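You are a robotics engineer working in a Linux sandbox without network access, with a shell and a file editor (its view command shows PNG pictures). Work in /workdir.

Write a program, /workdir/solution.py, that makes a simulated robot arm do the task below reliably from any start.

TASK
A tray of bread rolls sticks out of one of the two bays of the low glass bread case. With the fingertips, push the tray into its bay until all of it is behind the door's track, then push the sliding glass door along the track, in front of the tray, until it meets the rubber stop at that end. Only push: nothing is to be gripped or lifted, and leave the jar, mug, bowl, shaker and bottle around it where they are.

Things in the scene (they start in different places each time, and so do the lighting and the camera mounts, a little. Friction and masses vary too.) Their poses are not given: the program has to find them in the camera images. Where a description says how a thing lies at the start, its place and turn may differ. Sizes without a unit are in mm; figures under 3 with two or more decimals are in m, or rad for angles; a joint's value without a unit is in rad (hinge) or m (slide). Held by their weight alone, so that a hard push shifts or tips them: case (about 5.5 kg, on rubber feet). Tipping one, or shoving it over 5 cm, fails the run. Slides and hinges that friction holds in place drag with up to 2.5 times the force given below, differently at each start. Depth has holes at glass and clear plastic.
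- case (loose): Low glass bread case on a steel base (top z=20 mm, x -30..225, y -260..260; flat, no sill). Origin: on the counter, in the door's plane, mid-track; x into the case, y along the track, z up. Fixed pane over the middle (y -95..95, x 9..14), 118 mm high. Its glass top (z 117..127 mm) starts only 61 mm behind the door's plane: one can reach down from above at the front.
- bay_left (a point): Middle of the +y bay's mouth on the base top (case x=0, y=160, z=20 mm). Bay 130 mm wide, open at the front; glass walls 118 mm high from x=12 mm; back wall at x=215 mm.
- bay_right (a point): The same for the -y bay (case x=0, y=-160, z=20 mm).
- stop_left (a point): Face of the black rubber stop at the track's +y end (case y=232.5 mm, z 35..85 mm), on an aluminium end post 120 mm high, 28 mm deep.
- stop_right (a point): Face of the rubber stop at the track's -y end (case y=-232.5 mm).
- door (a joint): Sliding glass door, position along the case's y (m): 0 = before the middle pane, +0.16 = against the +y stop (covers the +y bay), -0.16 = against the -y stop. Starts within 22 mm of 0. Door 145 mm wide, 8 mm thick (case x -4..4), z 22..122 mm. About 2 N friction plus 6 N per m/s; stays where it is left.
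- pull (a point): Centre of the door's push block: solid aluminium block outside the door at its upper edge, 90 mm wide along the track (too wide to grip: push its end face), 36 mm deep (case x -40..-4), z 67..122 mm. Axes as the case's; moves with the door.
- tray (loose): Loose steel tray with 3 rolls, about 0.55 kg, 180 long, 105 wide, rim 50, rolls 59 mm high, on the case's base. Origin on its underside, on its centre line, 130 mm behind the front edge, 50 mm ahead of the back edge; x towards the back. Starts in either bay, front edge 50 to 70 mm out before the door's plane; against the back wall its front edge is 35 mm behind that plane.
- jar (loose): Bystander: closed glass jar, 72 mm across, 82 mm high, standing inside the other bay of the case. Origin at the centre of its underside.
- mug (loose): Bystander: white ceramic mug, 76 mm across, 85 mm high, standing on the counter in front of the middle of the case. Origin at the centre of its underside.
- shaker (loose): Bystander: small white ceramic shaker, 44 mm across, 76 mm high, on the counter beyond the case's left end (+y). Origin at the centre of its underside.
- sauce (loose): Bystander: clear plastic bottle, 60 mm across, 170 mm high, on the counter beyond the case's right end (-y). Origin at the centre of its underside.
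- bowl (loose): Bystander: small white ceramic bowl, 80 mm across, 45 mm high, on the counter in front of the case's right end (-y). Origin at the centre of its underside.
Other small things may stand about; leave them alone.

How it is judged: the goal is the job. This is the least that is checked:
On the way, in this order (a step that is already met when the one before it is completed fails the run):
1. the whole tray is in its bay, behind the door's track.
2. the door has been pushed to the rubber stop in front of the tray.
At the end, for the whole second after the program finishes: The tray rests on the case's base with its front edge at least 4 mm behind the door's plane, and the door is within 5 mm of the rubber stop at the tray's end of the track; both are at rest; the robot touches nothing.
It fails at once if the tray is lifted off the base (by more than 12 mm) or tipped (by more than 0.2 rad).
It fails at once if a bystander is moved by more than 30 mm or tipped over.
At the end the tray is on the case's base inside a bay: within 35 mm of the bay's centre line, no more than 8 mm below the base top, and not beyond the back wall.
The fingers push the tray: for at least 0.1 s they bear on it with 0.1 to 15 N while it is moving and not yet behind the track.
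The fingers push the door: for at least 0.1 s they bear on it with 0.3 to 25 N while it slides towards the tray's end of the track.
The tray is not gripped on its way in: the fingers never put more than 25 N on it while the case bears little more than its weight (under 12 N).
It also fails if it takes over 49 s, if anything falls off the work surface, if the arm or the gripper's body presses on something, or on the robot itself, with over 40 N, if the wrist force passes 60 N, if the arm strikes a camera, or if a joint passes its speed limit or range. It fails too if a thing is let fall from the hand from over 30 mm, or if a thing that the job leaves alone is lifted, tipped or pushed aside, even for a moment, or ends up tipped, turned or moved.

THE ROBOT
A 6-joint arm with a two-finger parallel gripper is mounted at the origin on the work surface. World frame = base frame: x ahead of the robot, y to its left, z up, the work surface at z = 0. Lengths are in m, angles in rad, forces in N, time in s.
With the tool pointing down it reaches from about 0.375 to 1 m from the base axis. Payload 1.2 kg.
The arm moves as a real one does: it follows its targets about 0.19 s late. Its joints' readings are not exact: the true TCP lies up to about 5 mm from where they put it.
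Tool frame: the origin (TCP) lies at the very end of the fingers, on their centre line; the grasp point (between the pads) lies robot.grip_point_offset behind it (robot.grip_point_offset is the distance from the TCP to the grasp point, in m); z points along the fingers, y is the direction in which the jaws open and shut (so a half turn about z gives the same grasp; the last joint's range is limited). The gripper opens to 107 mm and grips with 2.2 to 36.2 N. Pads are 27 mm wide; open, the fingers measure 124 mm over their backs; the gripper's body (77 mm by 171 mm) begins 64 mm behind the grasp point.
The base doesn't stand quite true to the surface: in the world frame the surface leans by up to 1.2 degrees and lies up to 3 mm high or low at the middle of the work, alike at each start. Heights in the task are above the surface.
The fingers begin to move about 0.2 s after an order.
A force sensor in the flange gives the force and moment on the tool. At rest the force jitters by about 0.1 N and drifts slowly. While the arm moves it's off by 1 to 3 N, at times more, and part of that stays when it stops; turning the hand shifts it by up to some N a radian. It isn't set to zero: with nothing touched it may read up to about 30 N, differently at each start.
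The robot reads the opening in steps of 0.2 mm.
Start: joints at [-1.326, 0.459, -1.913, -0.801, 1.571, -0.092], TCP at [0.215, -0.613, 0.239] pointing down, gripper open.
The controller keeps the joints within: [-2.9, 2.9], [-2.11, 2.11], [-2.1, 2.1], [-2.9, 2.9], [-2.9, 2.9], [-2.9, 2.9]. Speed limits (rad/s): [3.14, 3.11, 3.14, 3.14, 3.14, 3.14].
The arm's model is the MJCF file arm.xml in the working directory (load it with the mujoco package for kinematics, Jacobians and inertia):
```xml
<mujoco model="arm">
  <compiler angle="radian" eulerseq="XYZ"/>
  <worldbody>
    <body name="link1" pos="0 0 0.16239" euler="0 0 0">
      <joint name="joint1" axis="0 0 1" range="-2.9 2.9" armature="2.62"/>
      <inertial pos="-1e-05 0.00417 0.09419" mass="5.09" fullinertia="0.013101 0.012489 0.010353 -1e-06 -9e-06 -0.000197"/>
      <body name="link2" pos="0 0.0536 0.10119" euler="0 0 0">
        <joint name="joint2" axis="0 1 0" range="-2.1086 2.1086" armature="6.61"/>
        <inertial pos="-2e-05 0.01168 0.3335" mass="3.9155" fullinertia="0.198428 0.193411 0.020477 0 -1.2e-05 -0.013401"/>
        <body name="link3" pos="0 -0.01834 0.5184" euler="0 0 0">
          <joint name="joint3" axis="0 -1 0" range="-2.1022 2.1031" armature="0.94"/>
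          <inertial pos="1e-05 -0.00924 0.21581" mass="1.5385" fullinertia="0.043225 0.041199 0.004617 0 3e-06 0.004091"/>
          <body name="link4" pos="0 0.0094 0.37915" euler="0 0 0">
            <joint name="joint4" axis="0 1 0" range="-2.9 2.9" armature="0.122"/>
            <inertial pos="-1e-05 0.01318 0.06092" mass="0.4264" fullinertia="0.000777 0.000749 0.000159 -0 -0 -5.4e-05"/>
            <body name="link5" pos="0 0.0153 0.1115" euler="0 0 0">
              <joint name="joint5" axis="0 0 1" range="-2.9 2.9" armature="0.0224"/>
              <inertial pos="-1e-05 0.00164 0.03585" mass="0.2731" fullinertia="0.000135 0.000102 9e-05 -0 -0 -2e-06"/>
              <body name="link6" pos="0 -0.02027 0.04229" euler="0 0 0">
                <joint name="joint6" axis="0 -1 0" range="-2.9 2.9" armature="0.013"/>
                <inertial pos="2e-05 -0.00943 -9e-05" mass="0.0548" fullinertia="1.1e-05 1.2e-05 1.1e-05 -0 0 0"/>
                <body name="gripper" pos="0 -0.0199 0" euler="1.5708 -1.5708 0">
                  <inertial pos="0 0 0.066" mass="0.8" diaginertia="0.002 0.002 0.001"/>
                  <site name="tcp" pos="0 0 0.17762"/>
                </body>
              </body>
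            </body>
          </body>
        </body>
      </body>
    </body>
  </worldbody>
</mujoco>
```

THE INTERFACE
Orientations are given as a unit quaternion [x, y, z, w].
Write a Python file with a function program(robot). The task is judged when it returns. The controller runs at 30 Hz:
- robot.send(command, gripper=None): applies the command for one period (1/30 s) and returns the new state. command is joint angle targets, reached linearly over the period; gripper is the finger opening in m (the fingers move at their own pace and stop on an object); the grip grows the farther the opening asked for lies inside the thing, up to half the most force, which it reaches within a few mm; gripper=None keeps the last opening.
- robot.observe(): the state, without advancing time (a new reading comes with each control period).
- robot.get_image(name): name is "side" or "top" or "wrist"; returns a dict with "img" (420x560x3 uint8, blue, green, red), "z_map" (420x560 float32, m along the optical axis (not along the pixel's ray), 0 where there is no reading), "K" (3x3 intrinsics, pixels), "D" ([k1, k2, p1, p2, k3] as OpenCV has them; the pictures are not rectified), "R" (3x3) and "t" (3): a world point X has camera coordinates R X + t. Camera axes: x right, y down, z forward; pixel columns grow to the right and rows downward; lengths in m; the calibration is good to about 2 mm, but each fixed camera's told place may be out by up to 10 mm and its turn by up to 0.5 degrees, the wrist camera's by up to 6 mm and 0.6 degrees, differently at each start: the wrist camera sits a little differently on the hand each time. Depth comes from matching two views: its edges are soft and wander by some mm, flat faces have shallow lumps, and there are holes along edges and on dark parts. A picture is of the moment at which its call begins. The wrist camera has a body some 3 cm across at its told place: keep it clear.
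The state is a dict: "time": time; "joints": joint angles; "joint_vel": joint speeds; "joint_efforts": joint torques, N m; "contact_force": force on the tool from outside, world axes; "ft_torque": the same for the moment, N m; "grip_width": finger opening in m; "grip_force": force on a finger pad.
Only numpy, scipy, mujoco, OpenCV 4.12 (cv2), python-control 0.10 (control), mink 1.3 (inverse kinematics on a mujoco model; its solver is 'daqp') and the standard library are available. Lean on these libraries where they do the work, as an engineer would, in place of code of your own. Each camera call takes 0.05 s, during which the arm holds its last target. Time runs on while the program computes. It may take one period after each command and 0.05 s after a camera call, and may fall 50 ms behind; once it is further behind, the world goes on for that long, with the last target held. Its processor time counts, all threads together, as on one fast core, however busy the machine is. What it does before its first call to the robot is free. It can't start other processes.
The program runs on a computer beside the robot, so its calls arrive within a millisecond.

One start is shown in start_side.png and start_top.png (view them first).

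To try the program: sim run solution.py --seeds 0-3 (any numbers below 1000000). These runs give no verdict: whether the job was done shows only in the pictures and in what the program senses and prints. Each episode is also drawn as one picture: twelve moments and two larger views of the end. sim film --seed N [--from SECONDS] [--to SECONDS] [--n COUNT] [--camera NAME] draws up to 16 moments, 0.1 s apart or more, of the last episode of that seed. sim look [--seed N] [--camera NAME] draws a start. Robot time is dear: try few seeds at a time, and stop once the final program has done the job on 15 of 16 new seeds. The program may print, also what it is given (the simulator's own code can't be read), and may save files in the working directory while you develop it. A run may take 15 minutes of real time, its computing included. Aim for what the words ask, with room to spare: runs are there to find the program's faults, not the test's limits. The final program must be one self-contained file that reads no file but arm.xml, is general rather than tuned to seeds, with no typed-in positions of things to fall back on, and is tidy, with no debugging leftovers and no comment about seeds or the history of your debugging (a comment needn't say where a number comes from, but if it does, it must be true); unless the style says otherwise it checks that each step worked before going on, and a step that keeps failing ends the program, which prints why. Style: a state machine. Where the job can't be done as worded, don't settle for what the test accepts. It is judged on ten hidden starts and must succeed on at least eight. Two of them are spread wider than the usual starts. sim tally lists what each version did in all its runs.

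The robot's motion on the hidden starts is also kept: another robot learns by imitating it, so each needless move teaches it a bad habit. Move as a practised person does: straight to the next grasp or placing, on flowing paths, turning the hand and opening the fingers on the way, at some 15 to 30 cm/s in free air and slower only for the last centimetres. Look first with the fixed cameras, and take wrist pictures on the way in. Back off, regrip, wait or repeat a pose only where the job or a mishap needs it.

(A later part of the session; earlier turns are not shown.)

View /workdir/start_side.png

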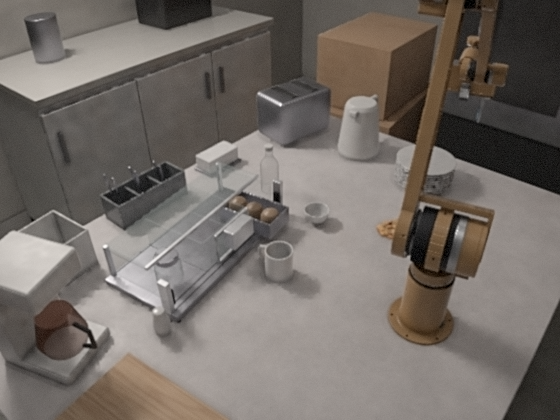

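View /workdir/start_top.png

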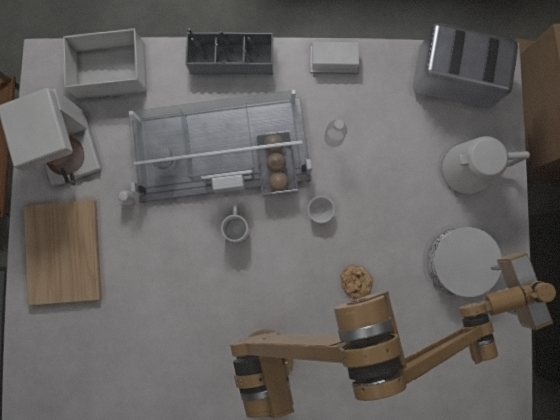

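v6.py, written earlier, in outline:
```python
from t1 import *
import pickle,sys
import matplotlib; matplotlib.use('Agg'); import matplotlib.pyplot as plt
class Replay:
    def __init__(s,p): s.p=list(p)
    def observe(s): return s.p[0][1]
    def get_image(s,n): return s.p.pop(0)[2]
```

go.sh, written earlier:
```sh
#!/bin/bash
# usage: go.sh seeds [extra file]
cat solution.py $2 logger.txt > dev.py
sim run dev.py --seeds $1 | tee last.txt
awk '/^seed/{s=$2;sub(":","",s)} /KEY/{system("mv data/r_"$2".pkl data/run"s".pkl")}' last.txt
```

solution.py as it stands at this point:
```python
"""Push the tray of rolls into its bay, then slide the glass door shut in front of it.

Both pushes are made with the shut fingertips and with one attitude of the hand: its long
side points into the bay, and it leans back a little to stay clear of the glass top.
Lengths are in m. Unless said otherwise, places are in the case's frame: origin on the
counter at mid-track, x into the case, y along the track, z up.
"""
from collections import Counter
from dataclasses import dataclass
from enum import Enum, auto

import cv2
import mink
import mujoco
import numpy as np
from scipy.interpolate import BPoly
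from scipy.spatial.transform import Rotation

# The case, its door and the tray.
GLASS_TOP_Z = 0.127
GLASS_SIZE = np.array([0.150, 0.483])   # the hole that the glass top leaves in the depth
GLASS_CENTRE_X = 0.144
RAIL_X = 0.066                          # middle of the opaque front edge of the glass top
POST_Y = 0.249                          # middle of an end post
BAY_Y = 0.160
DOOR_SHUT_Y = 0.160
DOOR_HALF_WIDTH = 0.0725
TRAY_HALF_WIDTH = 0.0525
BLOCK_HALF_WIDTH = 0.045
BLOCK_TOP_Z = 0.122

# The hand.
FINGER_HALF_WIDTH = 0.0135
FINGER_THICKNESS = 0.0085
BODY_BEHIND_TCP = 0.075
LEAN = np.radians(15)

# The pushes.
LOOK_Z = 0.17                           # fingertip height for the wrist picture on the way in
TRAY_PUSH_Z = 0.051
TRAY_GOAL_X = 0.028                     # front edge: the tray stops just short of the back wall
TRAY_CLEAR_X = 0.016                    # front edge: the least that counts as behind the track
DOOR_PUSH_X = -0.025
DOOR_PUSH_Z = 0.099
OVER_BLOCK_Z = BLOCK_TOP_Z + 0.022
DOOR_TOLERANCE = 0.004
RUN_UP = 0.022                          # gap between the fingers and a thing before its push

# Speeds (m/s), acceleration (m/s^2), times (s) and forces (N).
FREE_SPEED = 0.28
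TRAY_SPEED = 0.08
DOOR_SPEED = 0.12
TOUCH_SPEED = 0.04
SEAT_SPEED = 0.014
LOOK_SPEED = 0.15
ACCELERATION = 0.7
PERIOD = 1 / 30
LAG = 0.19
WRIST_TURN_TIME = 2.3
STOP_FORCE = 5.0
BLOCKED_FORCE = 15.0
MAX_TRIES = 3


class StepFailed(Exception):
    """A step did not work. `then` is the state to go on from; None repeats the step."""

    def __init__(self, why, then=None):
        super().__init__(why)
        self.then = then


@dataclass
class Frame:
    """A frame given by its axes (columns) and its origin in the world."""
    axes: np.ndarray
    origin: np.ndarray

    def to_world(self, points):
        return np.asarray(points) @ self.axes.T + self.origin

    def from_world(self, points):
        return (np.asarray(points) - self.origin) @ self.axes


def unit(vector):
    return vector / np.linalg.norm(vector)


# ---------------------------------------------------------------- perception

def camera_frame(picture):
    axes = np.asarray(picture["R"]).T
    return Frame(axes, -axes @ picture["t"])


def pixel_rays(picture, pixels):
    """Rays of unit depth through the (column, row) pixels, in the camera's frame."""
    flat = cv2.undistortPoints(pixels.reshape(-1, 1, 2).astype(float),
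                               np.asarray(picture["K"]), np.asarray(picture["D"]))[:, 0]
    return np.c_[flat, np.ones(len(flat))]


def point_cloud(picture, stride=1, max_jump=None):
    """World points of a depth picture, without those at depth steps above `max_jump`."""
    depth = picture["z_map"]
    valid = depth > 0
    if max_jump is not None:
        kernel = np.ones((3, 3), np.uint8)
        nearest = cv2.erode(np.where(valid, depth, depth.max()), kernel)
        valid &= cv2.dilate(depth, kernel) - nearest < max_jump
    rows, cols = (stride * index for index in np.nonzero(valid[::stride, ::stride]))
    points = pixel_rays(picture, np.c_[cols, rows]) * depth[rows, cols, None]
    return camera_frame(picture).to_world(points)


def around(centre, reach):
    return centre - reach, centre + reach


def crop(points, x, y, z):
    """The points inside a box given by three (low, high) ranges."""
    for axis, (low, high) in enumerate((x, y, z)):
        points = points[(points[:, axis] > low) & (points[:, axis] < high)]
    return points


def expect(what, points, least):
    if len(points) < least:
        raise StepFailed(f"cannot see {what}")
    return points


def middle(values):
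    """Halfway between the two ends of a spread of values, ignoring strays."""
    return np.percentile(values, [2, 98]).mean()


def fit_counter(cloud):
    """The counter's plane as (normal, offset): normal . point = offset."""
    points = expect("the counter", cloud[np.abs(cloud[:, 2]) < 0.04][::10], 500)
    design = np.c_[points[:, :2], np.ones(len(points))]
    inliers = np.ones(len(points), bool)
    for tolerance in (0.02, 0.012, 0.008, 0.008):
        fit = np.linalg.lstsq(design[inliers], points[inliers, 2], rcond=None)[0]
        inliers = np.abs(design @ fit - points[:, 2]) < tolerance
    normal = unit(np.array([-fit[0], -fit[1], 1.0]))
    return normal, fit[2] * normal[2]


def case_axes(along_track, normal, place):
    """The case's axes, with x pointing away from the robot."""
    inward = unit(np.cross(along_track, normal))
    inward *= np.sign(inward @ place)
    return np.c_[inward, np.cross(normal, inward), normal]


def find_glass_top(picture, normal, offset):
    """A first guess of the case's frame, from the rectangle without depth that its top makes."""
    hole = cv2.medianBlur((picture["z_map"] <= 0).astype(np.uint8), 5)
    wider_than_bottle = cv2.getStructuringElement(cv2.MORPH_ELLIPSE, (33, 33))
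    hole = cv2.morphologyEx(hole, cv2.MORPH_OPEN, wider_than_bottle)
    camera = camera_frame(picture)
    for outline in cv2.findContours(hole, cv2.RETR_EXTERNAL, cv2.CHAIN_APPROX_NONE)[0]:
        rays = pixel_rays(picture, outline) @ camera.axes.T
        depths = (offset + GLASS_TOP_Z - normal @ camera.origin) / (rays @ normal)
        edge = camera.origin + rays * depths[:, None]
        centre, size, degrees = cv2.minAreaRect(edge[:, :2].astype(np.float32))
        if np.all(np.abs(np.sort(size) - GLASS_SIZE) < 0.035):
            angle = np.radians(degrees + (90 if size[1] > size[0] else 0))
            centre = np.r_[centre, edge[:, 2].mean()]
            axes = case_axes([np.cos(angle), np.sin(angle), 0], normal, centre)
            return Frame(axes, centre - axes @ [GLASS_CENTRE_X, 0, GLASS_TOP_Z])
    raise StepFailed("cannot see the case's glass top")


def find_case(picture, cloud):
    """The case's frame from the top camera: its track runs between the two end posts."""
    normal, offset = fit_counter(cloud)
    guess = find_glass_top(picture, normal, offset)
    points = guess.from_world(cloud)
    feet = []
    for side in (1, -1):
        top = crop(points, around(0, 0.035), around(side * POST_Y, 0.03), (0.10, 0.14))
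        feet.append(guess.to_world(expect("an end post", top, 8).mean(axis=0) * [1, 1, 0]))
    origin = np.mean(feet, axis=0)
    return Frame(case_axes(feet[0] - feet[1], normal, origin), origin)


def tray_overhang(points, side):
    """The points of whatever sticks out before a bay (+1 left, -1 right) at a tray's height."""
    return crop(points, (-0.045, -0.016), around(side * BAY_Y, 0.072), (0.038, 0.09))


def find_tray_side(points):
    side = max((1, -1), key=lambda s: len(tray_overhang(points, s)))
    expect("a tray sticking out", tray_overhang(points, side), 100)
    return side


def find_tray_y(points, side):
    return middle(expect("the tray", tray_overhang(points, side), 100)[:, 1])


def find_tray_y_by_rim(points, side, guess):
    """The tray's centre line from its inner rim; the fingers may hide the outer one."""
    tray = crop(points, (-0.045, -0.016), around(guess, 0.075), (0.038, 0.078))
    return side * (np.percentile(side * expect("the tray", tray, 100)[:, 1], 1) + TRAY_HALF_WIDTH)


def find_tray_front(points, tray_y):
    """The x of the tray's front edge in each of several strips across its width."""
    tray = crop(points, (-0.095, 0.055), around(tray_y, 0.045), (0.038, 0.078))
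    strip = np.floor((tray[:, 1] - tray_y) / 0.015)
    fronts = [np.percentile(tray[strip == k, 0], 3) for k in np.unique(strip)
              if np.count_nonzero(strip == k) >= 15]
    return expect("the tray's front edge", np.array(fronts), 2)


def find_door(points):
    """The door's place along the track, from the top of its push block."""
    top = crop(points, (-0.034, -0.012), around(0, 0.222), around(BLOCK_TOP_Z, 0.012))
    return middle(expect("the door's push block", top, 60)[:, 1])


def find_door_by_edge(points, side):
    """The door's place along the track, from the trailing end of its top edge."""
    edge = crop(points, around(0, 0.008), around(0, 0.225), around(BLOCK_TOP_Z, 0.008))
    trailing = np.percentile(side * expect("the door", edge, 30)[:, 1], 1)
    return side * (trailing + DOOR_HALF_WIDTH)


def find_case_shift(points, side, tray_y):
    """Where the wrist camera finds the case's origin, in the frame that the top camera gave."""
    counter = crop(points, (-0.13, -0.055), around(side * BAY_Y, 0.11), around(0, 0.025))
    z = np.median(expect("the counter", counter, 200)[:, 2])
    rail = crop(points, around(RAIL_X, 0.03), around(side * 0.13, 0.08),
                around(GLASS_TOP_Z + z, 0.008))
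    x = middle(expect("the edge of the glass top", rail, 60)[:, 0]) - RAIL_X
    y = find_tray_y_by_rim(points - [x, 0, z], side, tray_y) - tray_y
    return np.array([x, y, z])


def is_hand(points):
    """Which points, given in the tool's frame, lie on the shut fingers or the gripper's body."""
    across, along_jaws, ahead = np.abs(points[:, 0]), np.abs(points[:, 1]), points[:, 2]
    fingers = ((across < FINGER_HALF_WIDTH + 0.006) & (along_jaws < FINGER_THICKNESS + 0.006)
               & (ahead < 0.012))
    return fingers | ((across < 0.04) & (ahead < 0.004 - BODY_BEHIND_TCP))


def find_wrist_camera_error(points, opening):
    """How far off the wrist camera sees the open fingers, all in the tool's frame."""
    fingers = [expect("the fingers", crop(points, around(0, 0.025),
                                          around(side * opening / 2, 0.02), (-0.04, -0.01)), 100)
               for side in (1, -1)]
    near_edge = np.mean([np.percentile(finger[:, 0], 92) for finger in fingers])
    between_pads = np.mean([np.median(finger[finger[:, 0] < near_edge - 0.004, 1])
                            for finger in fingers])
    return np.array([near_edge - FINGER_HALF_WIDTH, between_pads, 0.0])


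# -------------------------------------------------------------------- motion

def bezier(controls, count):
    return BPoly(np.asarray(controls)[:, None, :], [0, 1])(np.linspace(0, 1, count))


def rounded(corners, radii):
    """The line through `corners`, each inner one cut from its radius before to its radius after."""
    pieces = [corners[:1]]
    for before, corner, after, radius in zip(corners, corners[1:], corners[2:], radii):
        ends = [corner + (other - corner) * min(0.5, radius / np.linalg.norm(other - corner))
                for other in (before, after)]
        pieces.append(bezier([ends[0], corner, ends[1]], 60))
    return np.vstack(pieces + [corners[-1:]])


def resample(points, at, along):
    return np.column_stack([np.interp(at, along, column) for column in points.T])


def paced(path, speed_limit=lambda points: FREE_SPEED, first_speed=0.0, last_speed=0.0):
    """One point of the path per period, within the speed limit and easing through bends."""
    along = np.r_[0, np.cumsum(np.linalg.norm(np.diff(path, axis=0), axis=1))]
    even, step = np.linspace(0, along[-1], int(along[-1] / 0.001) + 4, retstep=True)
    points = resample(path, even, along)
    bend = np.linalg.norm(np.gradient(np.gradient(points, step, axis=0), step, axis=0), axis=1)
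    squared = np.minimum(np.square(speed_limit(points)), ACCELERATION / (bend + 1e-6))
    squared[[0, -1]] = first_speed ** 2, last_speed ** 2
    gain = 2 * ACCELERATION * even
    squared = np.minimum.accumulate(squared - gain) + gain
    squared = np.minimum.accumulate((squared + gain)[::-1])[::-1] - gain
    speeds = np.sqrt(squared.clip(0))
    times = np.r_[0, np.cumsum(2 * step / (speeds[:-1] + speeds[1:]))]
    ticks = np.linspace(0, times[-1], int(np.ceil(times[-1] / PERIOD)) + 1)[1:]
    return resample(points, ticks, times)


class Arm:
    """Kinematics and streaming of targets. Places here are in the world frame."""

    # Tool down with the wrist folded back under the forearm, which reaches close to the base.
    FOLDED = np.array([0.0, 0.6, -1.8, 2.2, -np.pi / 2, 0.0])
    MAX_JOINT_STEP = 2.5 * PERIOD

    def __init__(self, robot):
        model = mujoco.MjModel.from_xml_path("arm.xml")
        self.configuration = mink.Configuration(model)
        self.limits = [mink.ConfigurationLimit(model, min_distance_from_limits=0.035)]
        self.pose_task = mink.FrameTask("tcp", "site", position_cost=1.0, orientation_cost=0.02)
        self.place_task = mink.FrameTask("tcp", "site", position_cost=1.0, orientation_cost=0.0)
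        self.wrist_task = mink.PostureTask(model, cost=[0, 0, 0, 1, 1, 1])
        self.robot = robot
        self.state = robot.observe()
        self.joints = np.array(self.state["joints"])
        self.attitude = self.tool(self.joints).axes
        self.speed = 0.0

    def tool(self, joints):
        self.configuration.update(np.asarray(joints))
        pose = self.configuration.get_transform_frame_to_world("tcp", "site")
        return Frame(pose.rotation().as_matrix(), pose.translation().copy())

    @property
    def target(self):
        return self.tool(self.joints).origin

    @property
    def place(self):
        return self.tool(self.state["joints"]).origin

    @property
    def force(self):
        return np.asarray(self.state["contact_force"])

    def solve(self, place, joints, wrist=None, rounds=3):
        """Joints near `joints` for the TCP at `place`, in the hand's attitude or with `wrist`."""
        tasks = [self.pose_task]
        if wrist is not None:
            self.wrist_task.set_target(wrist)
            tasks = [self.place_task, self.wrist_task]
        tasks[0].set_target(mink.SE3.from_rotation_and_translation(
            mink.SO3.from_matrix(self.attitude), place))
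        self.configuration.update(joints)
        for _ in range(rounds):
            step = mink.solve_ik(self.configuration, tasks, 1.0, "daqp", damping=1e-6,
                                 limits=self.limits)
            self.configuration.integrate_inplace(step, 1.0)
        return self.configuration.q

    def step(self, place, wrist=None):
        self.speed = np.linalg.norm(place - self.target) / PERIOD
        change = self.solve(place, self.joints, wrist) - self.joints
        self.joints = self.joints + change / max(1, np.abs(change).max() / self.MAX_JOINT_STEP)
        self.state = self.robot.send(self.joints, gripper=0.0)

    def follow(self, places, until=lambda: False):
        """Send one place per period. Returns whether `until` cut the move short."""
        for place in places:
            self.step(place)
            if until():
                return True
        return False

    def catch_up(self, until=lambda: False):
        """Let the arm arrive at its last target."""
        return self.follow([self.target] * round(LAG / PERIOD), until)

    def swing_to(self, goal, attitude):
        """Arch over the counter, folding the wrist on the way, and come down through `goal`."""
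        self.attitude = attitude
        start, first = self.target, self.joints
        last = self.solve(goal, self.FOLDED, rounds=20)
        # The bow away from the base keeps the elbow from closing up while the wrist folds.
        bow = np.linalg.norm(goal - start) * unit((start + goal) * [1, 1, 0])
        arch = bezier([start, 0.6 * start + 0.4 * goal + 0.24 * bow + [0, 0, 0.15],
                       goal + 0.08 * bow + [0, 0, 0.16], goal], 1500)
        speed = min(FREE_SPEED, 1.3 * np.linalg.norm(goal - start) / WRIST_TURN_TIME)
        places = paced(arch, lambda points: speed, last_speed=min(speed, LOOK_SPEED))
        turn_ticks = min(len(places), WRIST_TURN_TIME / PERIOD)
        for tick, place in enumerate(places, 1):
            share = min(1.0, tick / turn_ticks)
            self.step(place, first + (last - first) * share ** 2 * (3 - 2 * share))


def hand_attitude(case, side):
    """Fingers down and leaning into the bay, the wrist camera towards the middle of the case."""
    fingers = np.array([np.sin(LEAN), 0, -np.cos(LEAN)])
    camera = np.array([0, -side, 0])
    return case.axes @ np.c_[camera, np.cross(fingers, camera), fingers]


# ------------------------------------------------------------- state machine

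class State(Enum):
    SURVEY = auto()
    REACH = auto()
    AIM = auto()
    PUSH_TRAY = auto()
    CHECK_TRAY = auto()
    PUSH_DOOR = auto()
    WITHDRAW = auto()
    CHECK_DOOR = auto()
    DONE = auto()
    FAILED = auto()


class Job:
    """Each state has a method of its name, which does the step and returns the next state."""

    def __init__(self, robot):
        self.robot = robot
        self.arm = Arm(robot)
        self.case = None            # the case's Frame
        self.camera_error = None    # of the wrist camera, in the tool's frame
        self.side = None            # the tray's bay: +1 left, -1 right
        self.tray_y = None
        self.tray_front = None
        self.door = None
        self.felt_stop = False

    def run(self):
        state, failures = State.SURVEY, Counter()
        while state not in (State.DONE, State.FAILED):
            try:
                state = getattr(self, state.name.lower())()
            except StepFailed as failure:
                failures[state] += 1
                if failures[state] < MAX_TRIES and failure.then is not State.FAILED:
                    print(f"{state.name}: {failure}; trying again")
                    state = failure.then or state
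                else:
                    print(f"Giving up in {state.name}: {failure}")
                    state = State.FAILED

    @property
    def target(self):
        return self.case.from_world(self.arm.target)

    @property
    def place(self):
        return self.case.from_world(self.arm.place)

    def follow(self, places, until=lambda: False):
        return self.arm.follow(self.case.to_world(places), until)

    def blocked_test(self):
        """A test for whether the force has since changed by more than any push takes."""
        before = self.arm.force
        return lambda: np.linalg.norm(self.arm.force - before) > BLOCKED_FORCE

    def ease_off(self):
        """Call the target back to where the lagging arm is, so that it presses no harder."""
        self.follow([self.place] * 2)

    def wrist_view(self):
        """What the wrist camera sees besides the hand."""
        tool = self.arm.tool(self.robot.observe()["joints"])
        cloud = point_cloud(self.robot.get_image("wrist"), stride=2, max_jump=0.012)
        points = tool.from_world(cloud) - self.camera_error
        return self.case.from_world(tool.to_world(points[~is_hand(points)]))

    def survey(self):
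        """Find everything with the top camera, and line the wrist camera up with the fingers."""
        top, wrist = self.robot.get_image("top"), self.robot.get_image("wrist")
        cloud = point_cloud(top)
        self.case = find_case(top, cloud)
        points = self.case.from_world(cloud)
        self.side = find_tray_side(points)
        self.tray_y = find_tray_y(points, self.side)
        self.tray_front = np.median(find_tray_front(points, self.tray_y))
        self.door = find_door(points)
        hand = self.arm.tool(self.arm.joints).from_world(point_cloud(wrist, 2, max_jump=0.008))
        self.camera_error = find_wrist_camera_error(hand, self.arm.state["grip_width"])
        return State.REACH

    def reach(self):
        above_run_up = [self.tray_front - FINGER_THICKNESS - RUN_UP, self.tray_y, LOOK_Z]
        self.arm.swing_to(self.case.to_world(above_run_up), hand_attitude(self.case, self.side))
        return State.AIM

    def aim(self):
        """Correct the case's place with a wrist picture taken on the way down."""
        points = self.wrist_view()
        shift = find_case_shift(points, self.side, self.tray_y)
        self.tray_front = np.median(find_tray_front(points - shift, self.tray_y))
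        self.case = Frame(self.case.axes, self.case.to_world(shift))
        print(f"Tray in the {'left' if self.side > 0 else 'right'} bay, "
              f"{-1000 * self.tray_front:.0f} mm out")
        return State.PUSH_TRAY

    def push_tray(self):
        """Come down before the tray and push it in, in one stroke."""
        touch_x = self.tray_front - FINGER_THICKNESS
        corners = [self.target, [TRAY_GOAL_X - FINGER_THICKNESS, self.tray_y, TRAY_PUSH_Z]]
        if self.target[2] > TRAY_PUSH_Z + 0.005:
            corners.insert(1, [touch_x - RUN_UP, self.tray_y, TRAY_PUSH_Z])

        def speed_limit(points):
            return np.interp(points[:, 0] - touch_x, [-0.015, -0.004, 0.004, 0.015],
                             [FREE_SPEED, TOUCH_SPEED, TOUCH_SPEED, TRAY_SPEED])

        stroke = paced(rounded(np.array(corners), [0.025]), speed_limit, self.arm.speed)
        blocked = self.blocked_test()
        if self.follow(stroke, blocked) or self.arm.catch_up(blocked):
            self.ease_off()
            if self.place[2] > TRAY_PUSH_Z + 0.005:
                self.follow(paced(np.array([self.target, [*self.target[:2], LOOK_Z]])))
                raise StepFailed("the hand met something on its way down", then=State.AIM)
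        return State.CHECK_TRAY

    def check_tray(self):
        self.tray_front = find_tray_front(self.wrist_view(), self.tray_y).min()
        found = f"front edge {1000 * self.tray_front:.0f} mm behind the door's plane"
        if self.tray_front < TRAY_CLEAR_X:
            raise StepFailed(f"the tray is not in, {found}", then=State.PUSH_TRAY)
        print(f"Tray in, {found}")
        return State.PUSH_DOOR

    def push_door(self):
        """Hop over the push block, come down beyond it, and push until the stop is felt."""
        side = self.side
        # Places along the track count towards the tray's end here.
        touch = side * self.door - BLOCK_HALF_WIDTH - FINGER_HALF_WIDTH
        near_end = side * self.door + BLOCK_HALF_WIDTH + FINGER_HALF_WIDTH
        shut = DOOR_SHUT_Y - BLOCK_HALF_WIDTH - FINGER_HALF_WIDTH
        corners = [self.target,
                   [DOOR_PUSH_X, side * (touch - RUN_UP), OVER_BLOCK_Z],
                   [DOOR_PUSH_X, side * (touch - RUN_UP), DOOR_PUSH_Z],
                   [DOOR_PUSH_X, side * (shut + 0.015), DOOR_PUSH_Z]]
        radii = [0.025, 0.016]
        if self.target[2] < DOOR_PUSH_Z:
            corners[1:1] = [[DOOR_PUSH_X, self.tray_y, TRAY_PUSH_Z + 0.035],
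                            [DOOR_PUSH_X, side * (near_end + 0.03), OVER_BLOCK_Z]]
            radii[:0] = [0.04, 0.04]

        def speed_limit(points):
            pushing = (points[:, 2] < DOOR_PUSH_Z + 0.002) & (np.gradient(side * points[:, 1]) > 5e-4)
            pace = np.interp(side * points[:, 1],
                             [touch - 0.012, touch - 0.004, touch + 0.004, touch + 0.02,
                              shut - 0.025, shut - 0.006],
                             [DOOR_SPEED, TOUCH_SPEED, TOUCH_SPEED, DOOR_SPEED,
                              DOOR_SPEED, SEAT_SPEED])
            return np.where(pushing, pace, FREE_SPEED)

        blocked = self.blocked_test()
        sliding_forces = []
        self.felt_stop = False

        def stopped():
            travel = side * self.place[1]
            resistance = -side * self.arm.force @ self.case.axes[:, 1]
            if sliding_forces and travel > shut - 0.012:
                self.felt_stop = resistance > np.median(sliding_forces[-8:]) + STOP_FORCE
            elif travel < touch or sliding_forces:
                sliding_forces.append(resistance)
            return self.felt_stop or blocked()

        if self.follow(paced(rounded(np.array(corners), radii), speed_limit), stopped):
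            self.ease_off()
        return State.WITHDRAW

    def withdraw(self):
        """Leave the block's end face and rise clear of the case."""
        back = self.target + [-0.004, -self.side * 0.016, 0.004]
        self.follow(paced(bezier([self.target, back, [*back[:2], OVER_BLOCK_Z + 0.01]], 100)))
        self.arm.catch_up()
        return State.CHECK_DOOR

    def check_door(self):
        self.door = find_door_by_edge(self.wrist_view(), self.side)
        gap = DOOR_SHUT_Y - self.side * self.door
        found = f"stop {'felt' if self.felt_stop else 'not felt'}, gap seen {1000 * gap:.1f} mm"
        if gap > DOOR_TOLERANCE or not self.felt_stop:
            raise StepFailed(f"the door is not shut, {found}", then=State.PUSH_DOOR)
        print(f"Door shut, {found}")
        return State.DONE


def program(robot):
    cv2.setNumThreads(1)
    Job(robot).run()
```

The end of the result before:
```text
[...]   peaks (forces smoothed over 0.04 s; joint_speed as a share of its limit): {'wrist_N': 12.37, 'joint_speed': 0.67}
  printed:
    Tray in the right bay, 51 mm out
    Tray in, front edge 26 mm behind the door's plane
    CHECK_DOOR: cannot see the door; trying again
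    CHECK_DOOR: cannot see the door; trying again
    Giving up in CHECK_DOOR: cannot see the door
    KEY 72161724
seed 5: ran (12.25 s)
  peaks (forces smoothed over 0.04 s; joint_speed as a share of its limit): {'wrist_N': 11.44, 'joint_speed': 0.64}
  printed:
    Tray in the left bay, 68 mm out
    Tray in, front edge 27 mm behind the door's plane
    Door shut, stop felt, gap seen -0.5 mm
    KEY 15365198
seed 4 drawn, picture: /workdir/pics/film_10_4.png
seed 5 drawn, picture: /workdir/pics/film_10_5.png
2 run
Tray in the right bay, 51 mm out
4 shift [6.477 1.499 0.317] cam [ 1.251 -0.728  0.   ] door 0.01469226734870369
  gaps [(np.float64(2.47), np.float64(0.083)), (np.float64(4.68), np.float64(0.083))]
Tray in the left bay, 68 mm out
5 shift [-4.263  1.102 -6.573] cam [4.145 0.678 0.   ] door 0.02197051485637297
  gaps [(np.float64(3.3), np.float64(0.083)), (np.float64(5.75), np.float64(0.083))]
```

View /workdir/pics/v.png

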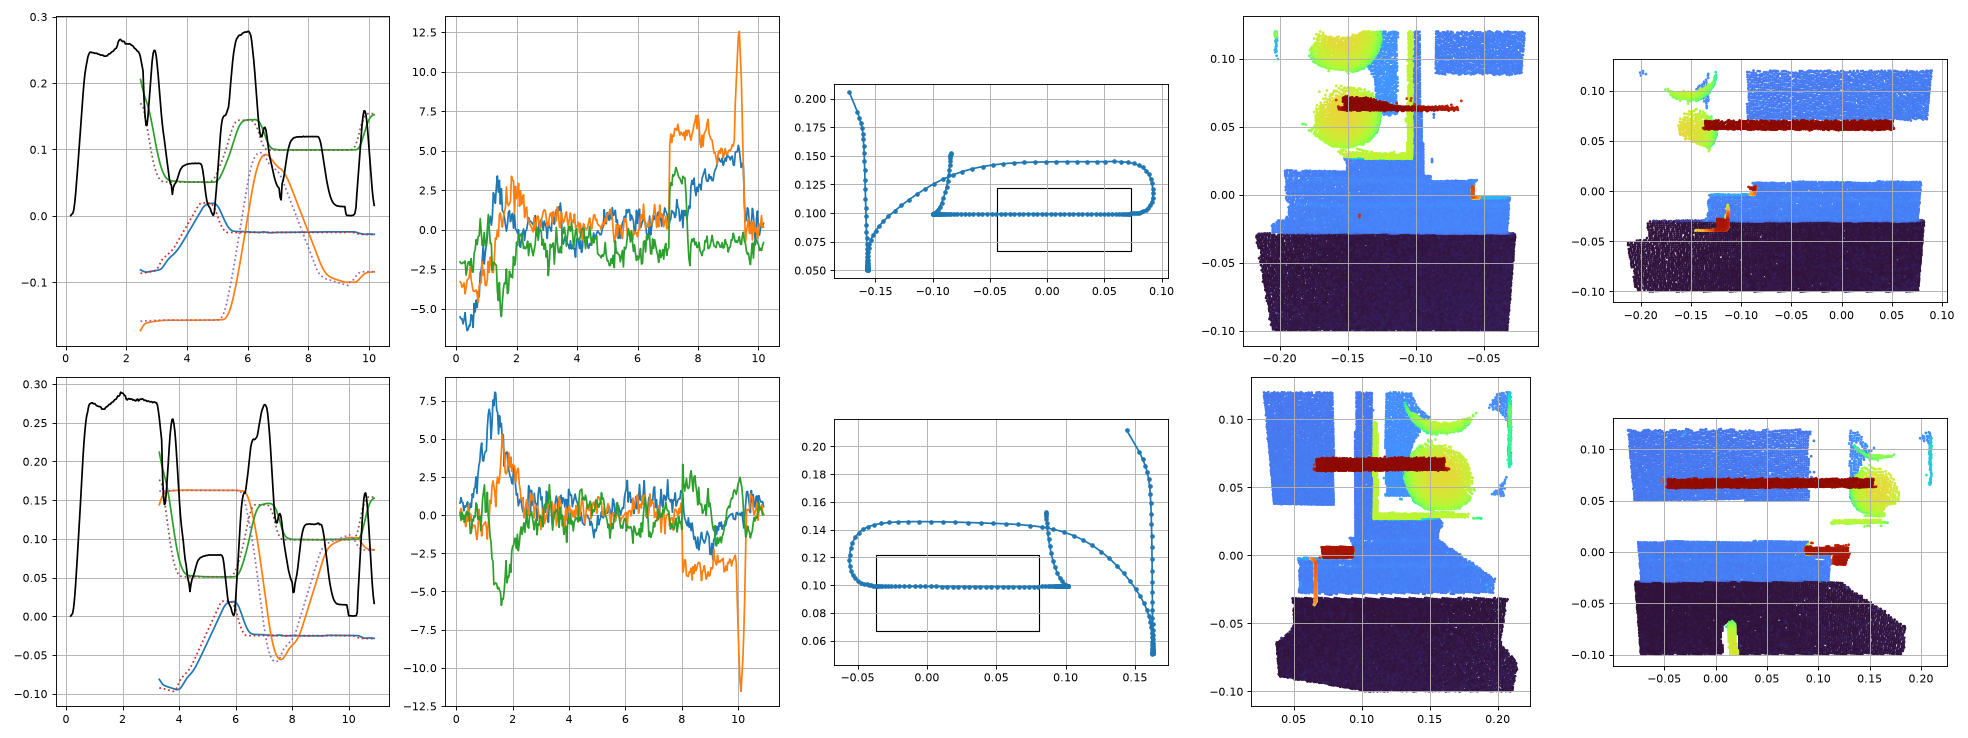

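```bash
cd /workdir; python - <<'E'
s=open('solution.py').read()
a=s.index("def find_door_by_edge"); b=s.index("def find_case_shift")
s=s[:a]+'''def find_door_by_ends(points, side):
    """The door's place from its trailing end and its block's; the fingers may hide either."""
    track, upper_part = around(0, 0.225), (0.085, 0.13)
    frame = crop(points, around(0, 0.007), track, upper_part)
    block = crop(points, (-0.042, -0.012), track, upper_part)
    centres = np.r_[side * frame[:, 1] + DOOR_HALF_WIDTH, side * block[:, 1] + BLOCK_HALF_WIDTH]
    return side * np.percentile(expect("the door", centres, 30), 10)


'''+s[b:]
a=s.index("    def push_tray(self)"); b=s.index("def program(")
s=s[:a]+'''    def push_tray(self):
        """Come down before the tray and push it in, in one stroke."""
        touch = self.tray_front - FINGER_THICKNESS
        corners = [self.target, self.before_tray(TRAY_PUSH_Z),
                   [TRAY_GOAL_X - FINGER_THICKNESS, self.tray_y, TRAY_PUSH_Z]]

        def speed_limit(points):
            return np.interp(points[:, 0] - touch, [-0.015, -0.004, 0.004, 0.015],
                             [DESCENT_SPEED, TOUCH_SPEED, TOUCH_SPEED, TRAY_SPEED])

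        stroke = paced(rounded(corners, [0.025]), speed_limit, first_speed=self.arm.speed)
        blocked = self.blocked_test()
        if self.follow(stroke, blocked) or self.arm.catch_up(blocked):
            self.ease_off()
            if self.place[0] < TRAY_CLEAR_X - FINGER_THICKNESS:
                raise StepFailed("the hand was stopped short", then=State.BACK_OFF)
        return State.CHECK_TRAY

    def check_tray(self):
        self.tray_front = find_tray_front(self.wrist_view(), self.tray_y)
        found = f"front edge {1000 * self.tray_front:.0f} mm behind the door's plane"
        if self.tray_front < TRAY_CLEAR_X:
            raise StepFailed(f"the tray is not in, {found}", then=State.BACK_OFF)
        print(f"Tray in, {found}")
        return State.CROSS

    def back_off(self):
        """After a push that fell short: rise before the bay and look at the tray again."""
        clear_x = min(self.target[0] - 0.005, DOOR_PUSH_X)
        away = [self.target, [clear_x, self.tray_y, self.target[2] + 0.01],
                [clear_x, self.tray_y, LOOK_Z]]
        self.follow(paced(bezier(away)))
        self.arm.catch_up()
        self.tray_front = find_tray_front(self.wrist_view(), self.tray_y)
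        return State.PUSH_TRAY

    def cross(self):
        """Hop over the push block and come down behind its far end face."""
        touch = self.side * self.door - BLOCK_REACH
        corners = [self.target, self.on_track(touch - RUN_UP, OVER_BLOCK_Z),
                   self.on_track(touch - RUN_UP), self.on_track(touch - 0.005)]
        radii = [0.025, 0.016]
        if self.side * self.target[1] > touch:
            past_block = self.side * self.door + BLOCK_REACH + 0.03
            corners[1:1] = [[DOOR_PUSH_X, self.tray_y, TRAY_PUSH_Z + 0.035],
                            self.on_track(past_block, OVER_BLOCK_Z)]
            radii[:0] = [0.04, 0.04]
        hop = paced(rounded(corners, radii), last_speed=TOUCH_SPEED)
        if self.follow(hop, self.blocked_test()):
            self.ease_off()
            self.felt_stop = False
            raise StepFailed("the hand met something on its way to the door", then=State.WITHDRAW)
        return State.PUSH_DOOR

    def push_door(self):
        """Slide the door along, creeping over the last millimetres until the stop is felt."""
        touch, shut = self.side * self.door - BLOCK_REACH, DOOR_SHUT_Y - BLOCK_REACH
        backwards = -self.side * self.case.axes[:, 1]
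        sliding_forces = deque([self.arm.force @ backwards], maxlen=8)
        blocked = self.blocked_test()

        def speed_limit(points):
            travel = self.side * points[:, 1]
            return np.minimum(np.interp(travel - touch, [0.004, 0.02], [TOUCH_SPEED, DOOR_SPEED]),
                              np.interp(shut - travel, [0.006, 0.025], [SEAT_SPEED, DOOR_SPEED]))

        def near_stop():
            return self.side * self.place[1] > shut - 0.01

        def stopped():
            resistance = self.arm.force @ backwards
            if not near_stop():
                sliding_forces.append(resistance)
                return blocked()
            return blocked() or resistance > np.median(sliding_forces) + STOP_FORCE

        line = np.array([self.target, self.on_track(shut + 0.015)])
        halted = self.follow(paced(line, speed_limit, first_speed=self.arm.speed), stopped)
        self.felt_stop = halted and near_stop()
        self.ease_off()
        return State.WITHDRAW

    def withdraw(self):
        """Leave the block's end face and rise clear of the case."""
        back = self.target + [-0.004, -self.side * 0.016, 0.004]
        self.follow(paced(bezier([self.target, back, [*back[:2], OVER_BLOCK_Z + 0.01]])))
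        self.arm.catch_up()
        return State.CHECK_DOOR

    def check_door(self):
        self.door = find_door_by_ends(self.wrist_view(), self.side)
        gap = DOOR_SHUT_Y - self.side * self.door
        found = f"stop {'felt' if self.felt_stop else 'not felt'}, gap seen {1000 * gap:.1f} mm"
        if gap > DOOR_TOLERANCE or not self.felt_stop:
            raise StepFailed(f"the door is not shut, {found}", then=State.CROSS)
        print(f"Door shut, {found}")
        return State.DONE


'''+s[b:]
s=s.replace("        if self.side * self.target[1] > touch:\n","        if self.target[2] < DOOR_PUSH_Z:    # still down in the bay\n")
s=s.replace("from collections import Counter","from collections import Counter, deque")
s=s.replace("LOOK_SPEED = 0.15","DESCENT_SPEED = 0.19").replace("LOOK_SPEED","DESCENT_SPEED")
s=s.replace("DOOR_SPEED = 0.12","DOOR_SPEED = 0.14").replace("TRAY_CLEAR_X = 0.016","TRAY_CLEAR_X = 0.019")
s=s.replace("DOOR_TOLERANCE = 0.004\n","BLOCK_REACH = BLOCK_HALF_WIDTH + FINGER_HALF_WIDTH  # TCP to the block's middle, in touch\nDOOR_TOLERANCE = 0.004\n")
s=s.replace("    CHECK_TRAY = auto()\n","    CHECK_TRAY = auto()\n    BACK_OFF = auto()\n    CROSS = auto()\n")
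s=s.replace('''"""The x of the tray's front edge in each of several strips across its width."""''','''"""The x of the tray's front edge: the median over several strips across its width."""''')
s=s.replace('''return expect("the tray's front edge", np.array(fronts), 2)''','''return np.median(expect("the tray's front edge", fronts, 2))''')
s=s.replace("np.median(find_tray_front(points, self.tray_y))","find_tray_front(points, self.tray_y)").replace("np.median(find_tray_front(points - shift, self.tray_y))","find_tray_front(points - shift, self.tray_y)")
s=s.replace("def bezier(controls, count):","def bezier(controls, count=100):").replace("ends[1]], 60))","ends[1]]))")
s=s.replace("    pieces = [corners[:1]]","    corners = np.array(corners)\n    pieces = [corners[:1]]")
s=s.replace('''        above_run_up = [self.tray_front - FINGER_THICKNESS - RUN_UP, self.tray_y, LOOK_Z]
        self.arm.swing_to(self.case.to_world(above_run_up), hand_attitude(self.case, self.side))
''','''        """Swing over to the tray, shutting the fingers on the way."""
        goal = self.case.to_world(self.before_tray(LOOK_Z))
        self.arm.swing_to(goal, hand_attitude(self.case, self.side))
''')
s=s.replace('''    def follow(self, places, until=lambda: False):
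        return self.arm''','''    def before_tray(self, height):
        return [self.tray_front - FINGER_THICKNESS - RUN_UP, self.tray_y, height]

    def on_track(self, travel, height=DOOR_PUSH_Z):
        """A place in line with the push block; `travel` counts towards the tray's end."""
        return [DOOR_PUSH_X, self.side * travel, height]

    def follow(self, places, until=lambda: False):
        return self.arm''')
s=s.replace(" and failure.then is not State.FAILED:",":")
open('solution.py','w').write(s)
E
python - <<'E'
from v6 import *
for i in (4,5):
    st,p,J,c=replay(i); J.check_tray(); J.felt_stop=True; J.check_door()
E
./go.sh 0-3 && python v6.py 0 1 2 3
```

View /workdir/pics/v.png

```text
Tray in the right bay, 51 mm out
Tray in, front edge 28 mm behind the door's plane
Door shut, stop felt, gap seen 1.9 mm
Tray in the left bay, 68 mm out
Tray in, front edge 27 mm behind the door's plane
Door shut, stop felt, gap seen -1.1 mm
seed 0: ran (11.47 s, 0.06 s of it while the program computed)
  peaks (forces smoothed over 0.04 s; joint_speed as a share of its limit): {'wrist_N': 11.9, 'joint_speed': 0.67}
  printed:
    Tray in the right bay, 59 mm out
    Tray in, front edge 29 mm behind the door's plane
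    Door shut, stop felt, gap seen 0.1 mm
    KEY 69161129
seed 1: ran (11.62 s)
  peaks (forces smoothed over 0.04 s; joint_speed as a share of its limit): {'wrist_N': 11.73, 'joint_speed': 0.68}
  printed:
    Tray in the right bay, 59 mm out
    Tray in, front edge 28 mm behind the door's plane
    Door shut, stop felt, gap seen 0.6 mm
    KEY 94322160
seed 2: ran (12.02 s)
  peaks (forces smoothed over 0.04 s; joint_speed as a share of its limit): {'wrist_N': 9.74, 'joint_speed': 0.66}
  printed:
    Tray in the right bay, 64 mm out
    Tray in, front edge 29 mm behind the door's plane
    Door shut, stop felt, gap seen 0.6 mm
    KEY 98446019
seed 3: ran (11.65 s)
  peaks (forces smoothed over 0.04 s; joint_speed as a share of its limit): {'wrist_N': 11.86, 'joint_speed': 0.68}
  printed:
    Tray in the right bay, 55 mm out
    Tray in, front edge 28 mm behind the door's plane
    Door shut, stop felt, gap seen -1.6 mm
    KEY 51266409
seed 0 drawn, picture: /workdir/pics/film_14_0.png
seed 1 drawn, picture: /workdir/pics/film_14_1.png
seed 2 drawn, picture: /workdir/pics/film_14_2.png
seed 3 drawn, picture: /workdir/pics/film_14_3.png
4 run
Tray in the right bay, 59 mm out
0 shift [-11.058  -0.512  -4.739] cam [-3.334  1.048  0.   ] door -0.019628352064688822
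  gaps [(np.float64(2.49), np.float64(0.083)), (np.float64(5.01), np.float64(0.083))]
Tray in the right bay, 59 mm out
1 shift [  1.007 -17.012   3.826] cam [-2.694 -4.746  0.   ] door 0.012106130970261747
  gaps [(np.float64(2.53), np.float64(0.083)), (np.float64(4.92), np.float64(0.083))]
Tray in the right bay, 64 mm out
2 shift [-13.49   -3.308 -11.629] cam [-4.643  0.041  0.   ] door 0.005712782888126933
  gaps [(np.float64(2.7), np.float64(0.083)), (np.float64(5.45), np.float64(0.083))]
Tray in the right bay, 55 mm out
3 shift [-5.115 11.074 -2.489] cam [ 0.128 -0.576  0.   ] door 0.003982231170951596
  gaps [(np.float64(2.5), np.float64(0.083)), (np.float64(4.88), np.float64(0.083))]
```

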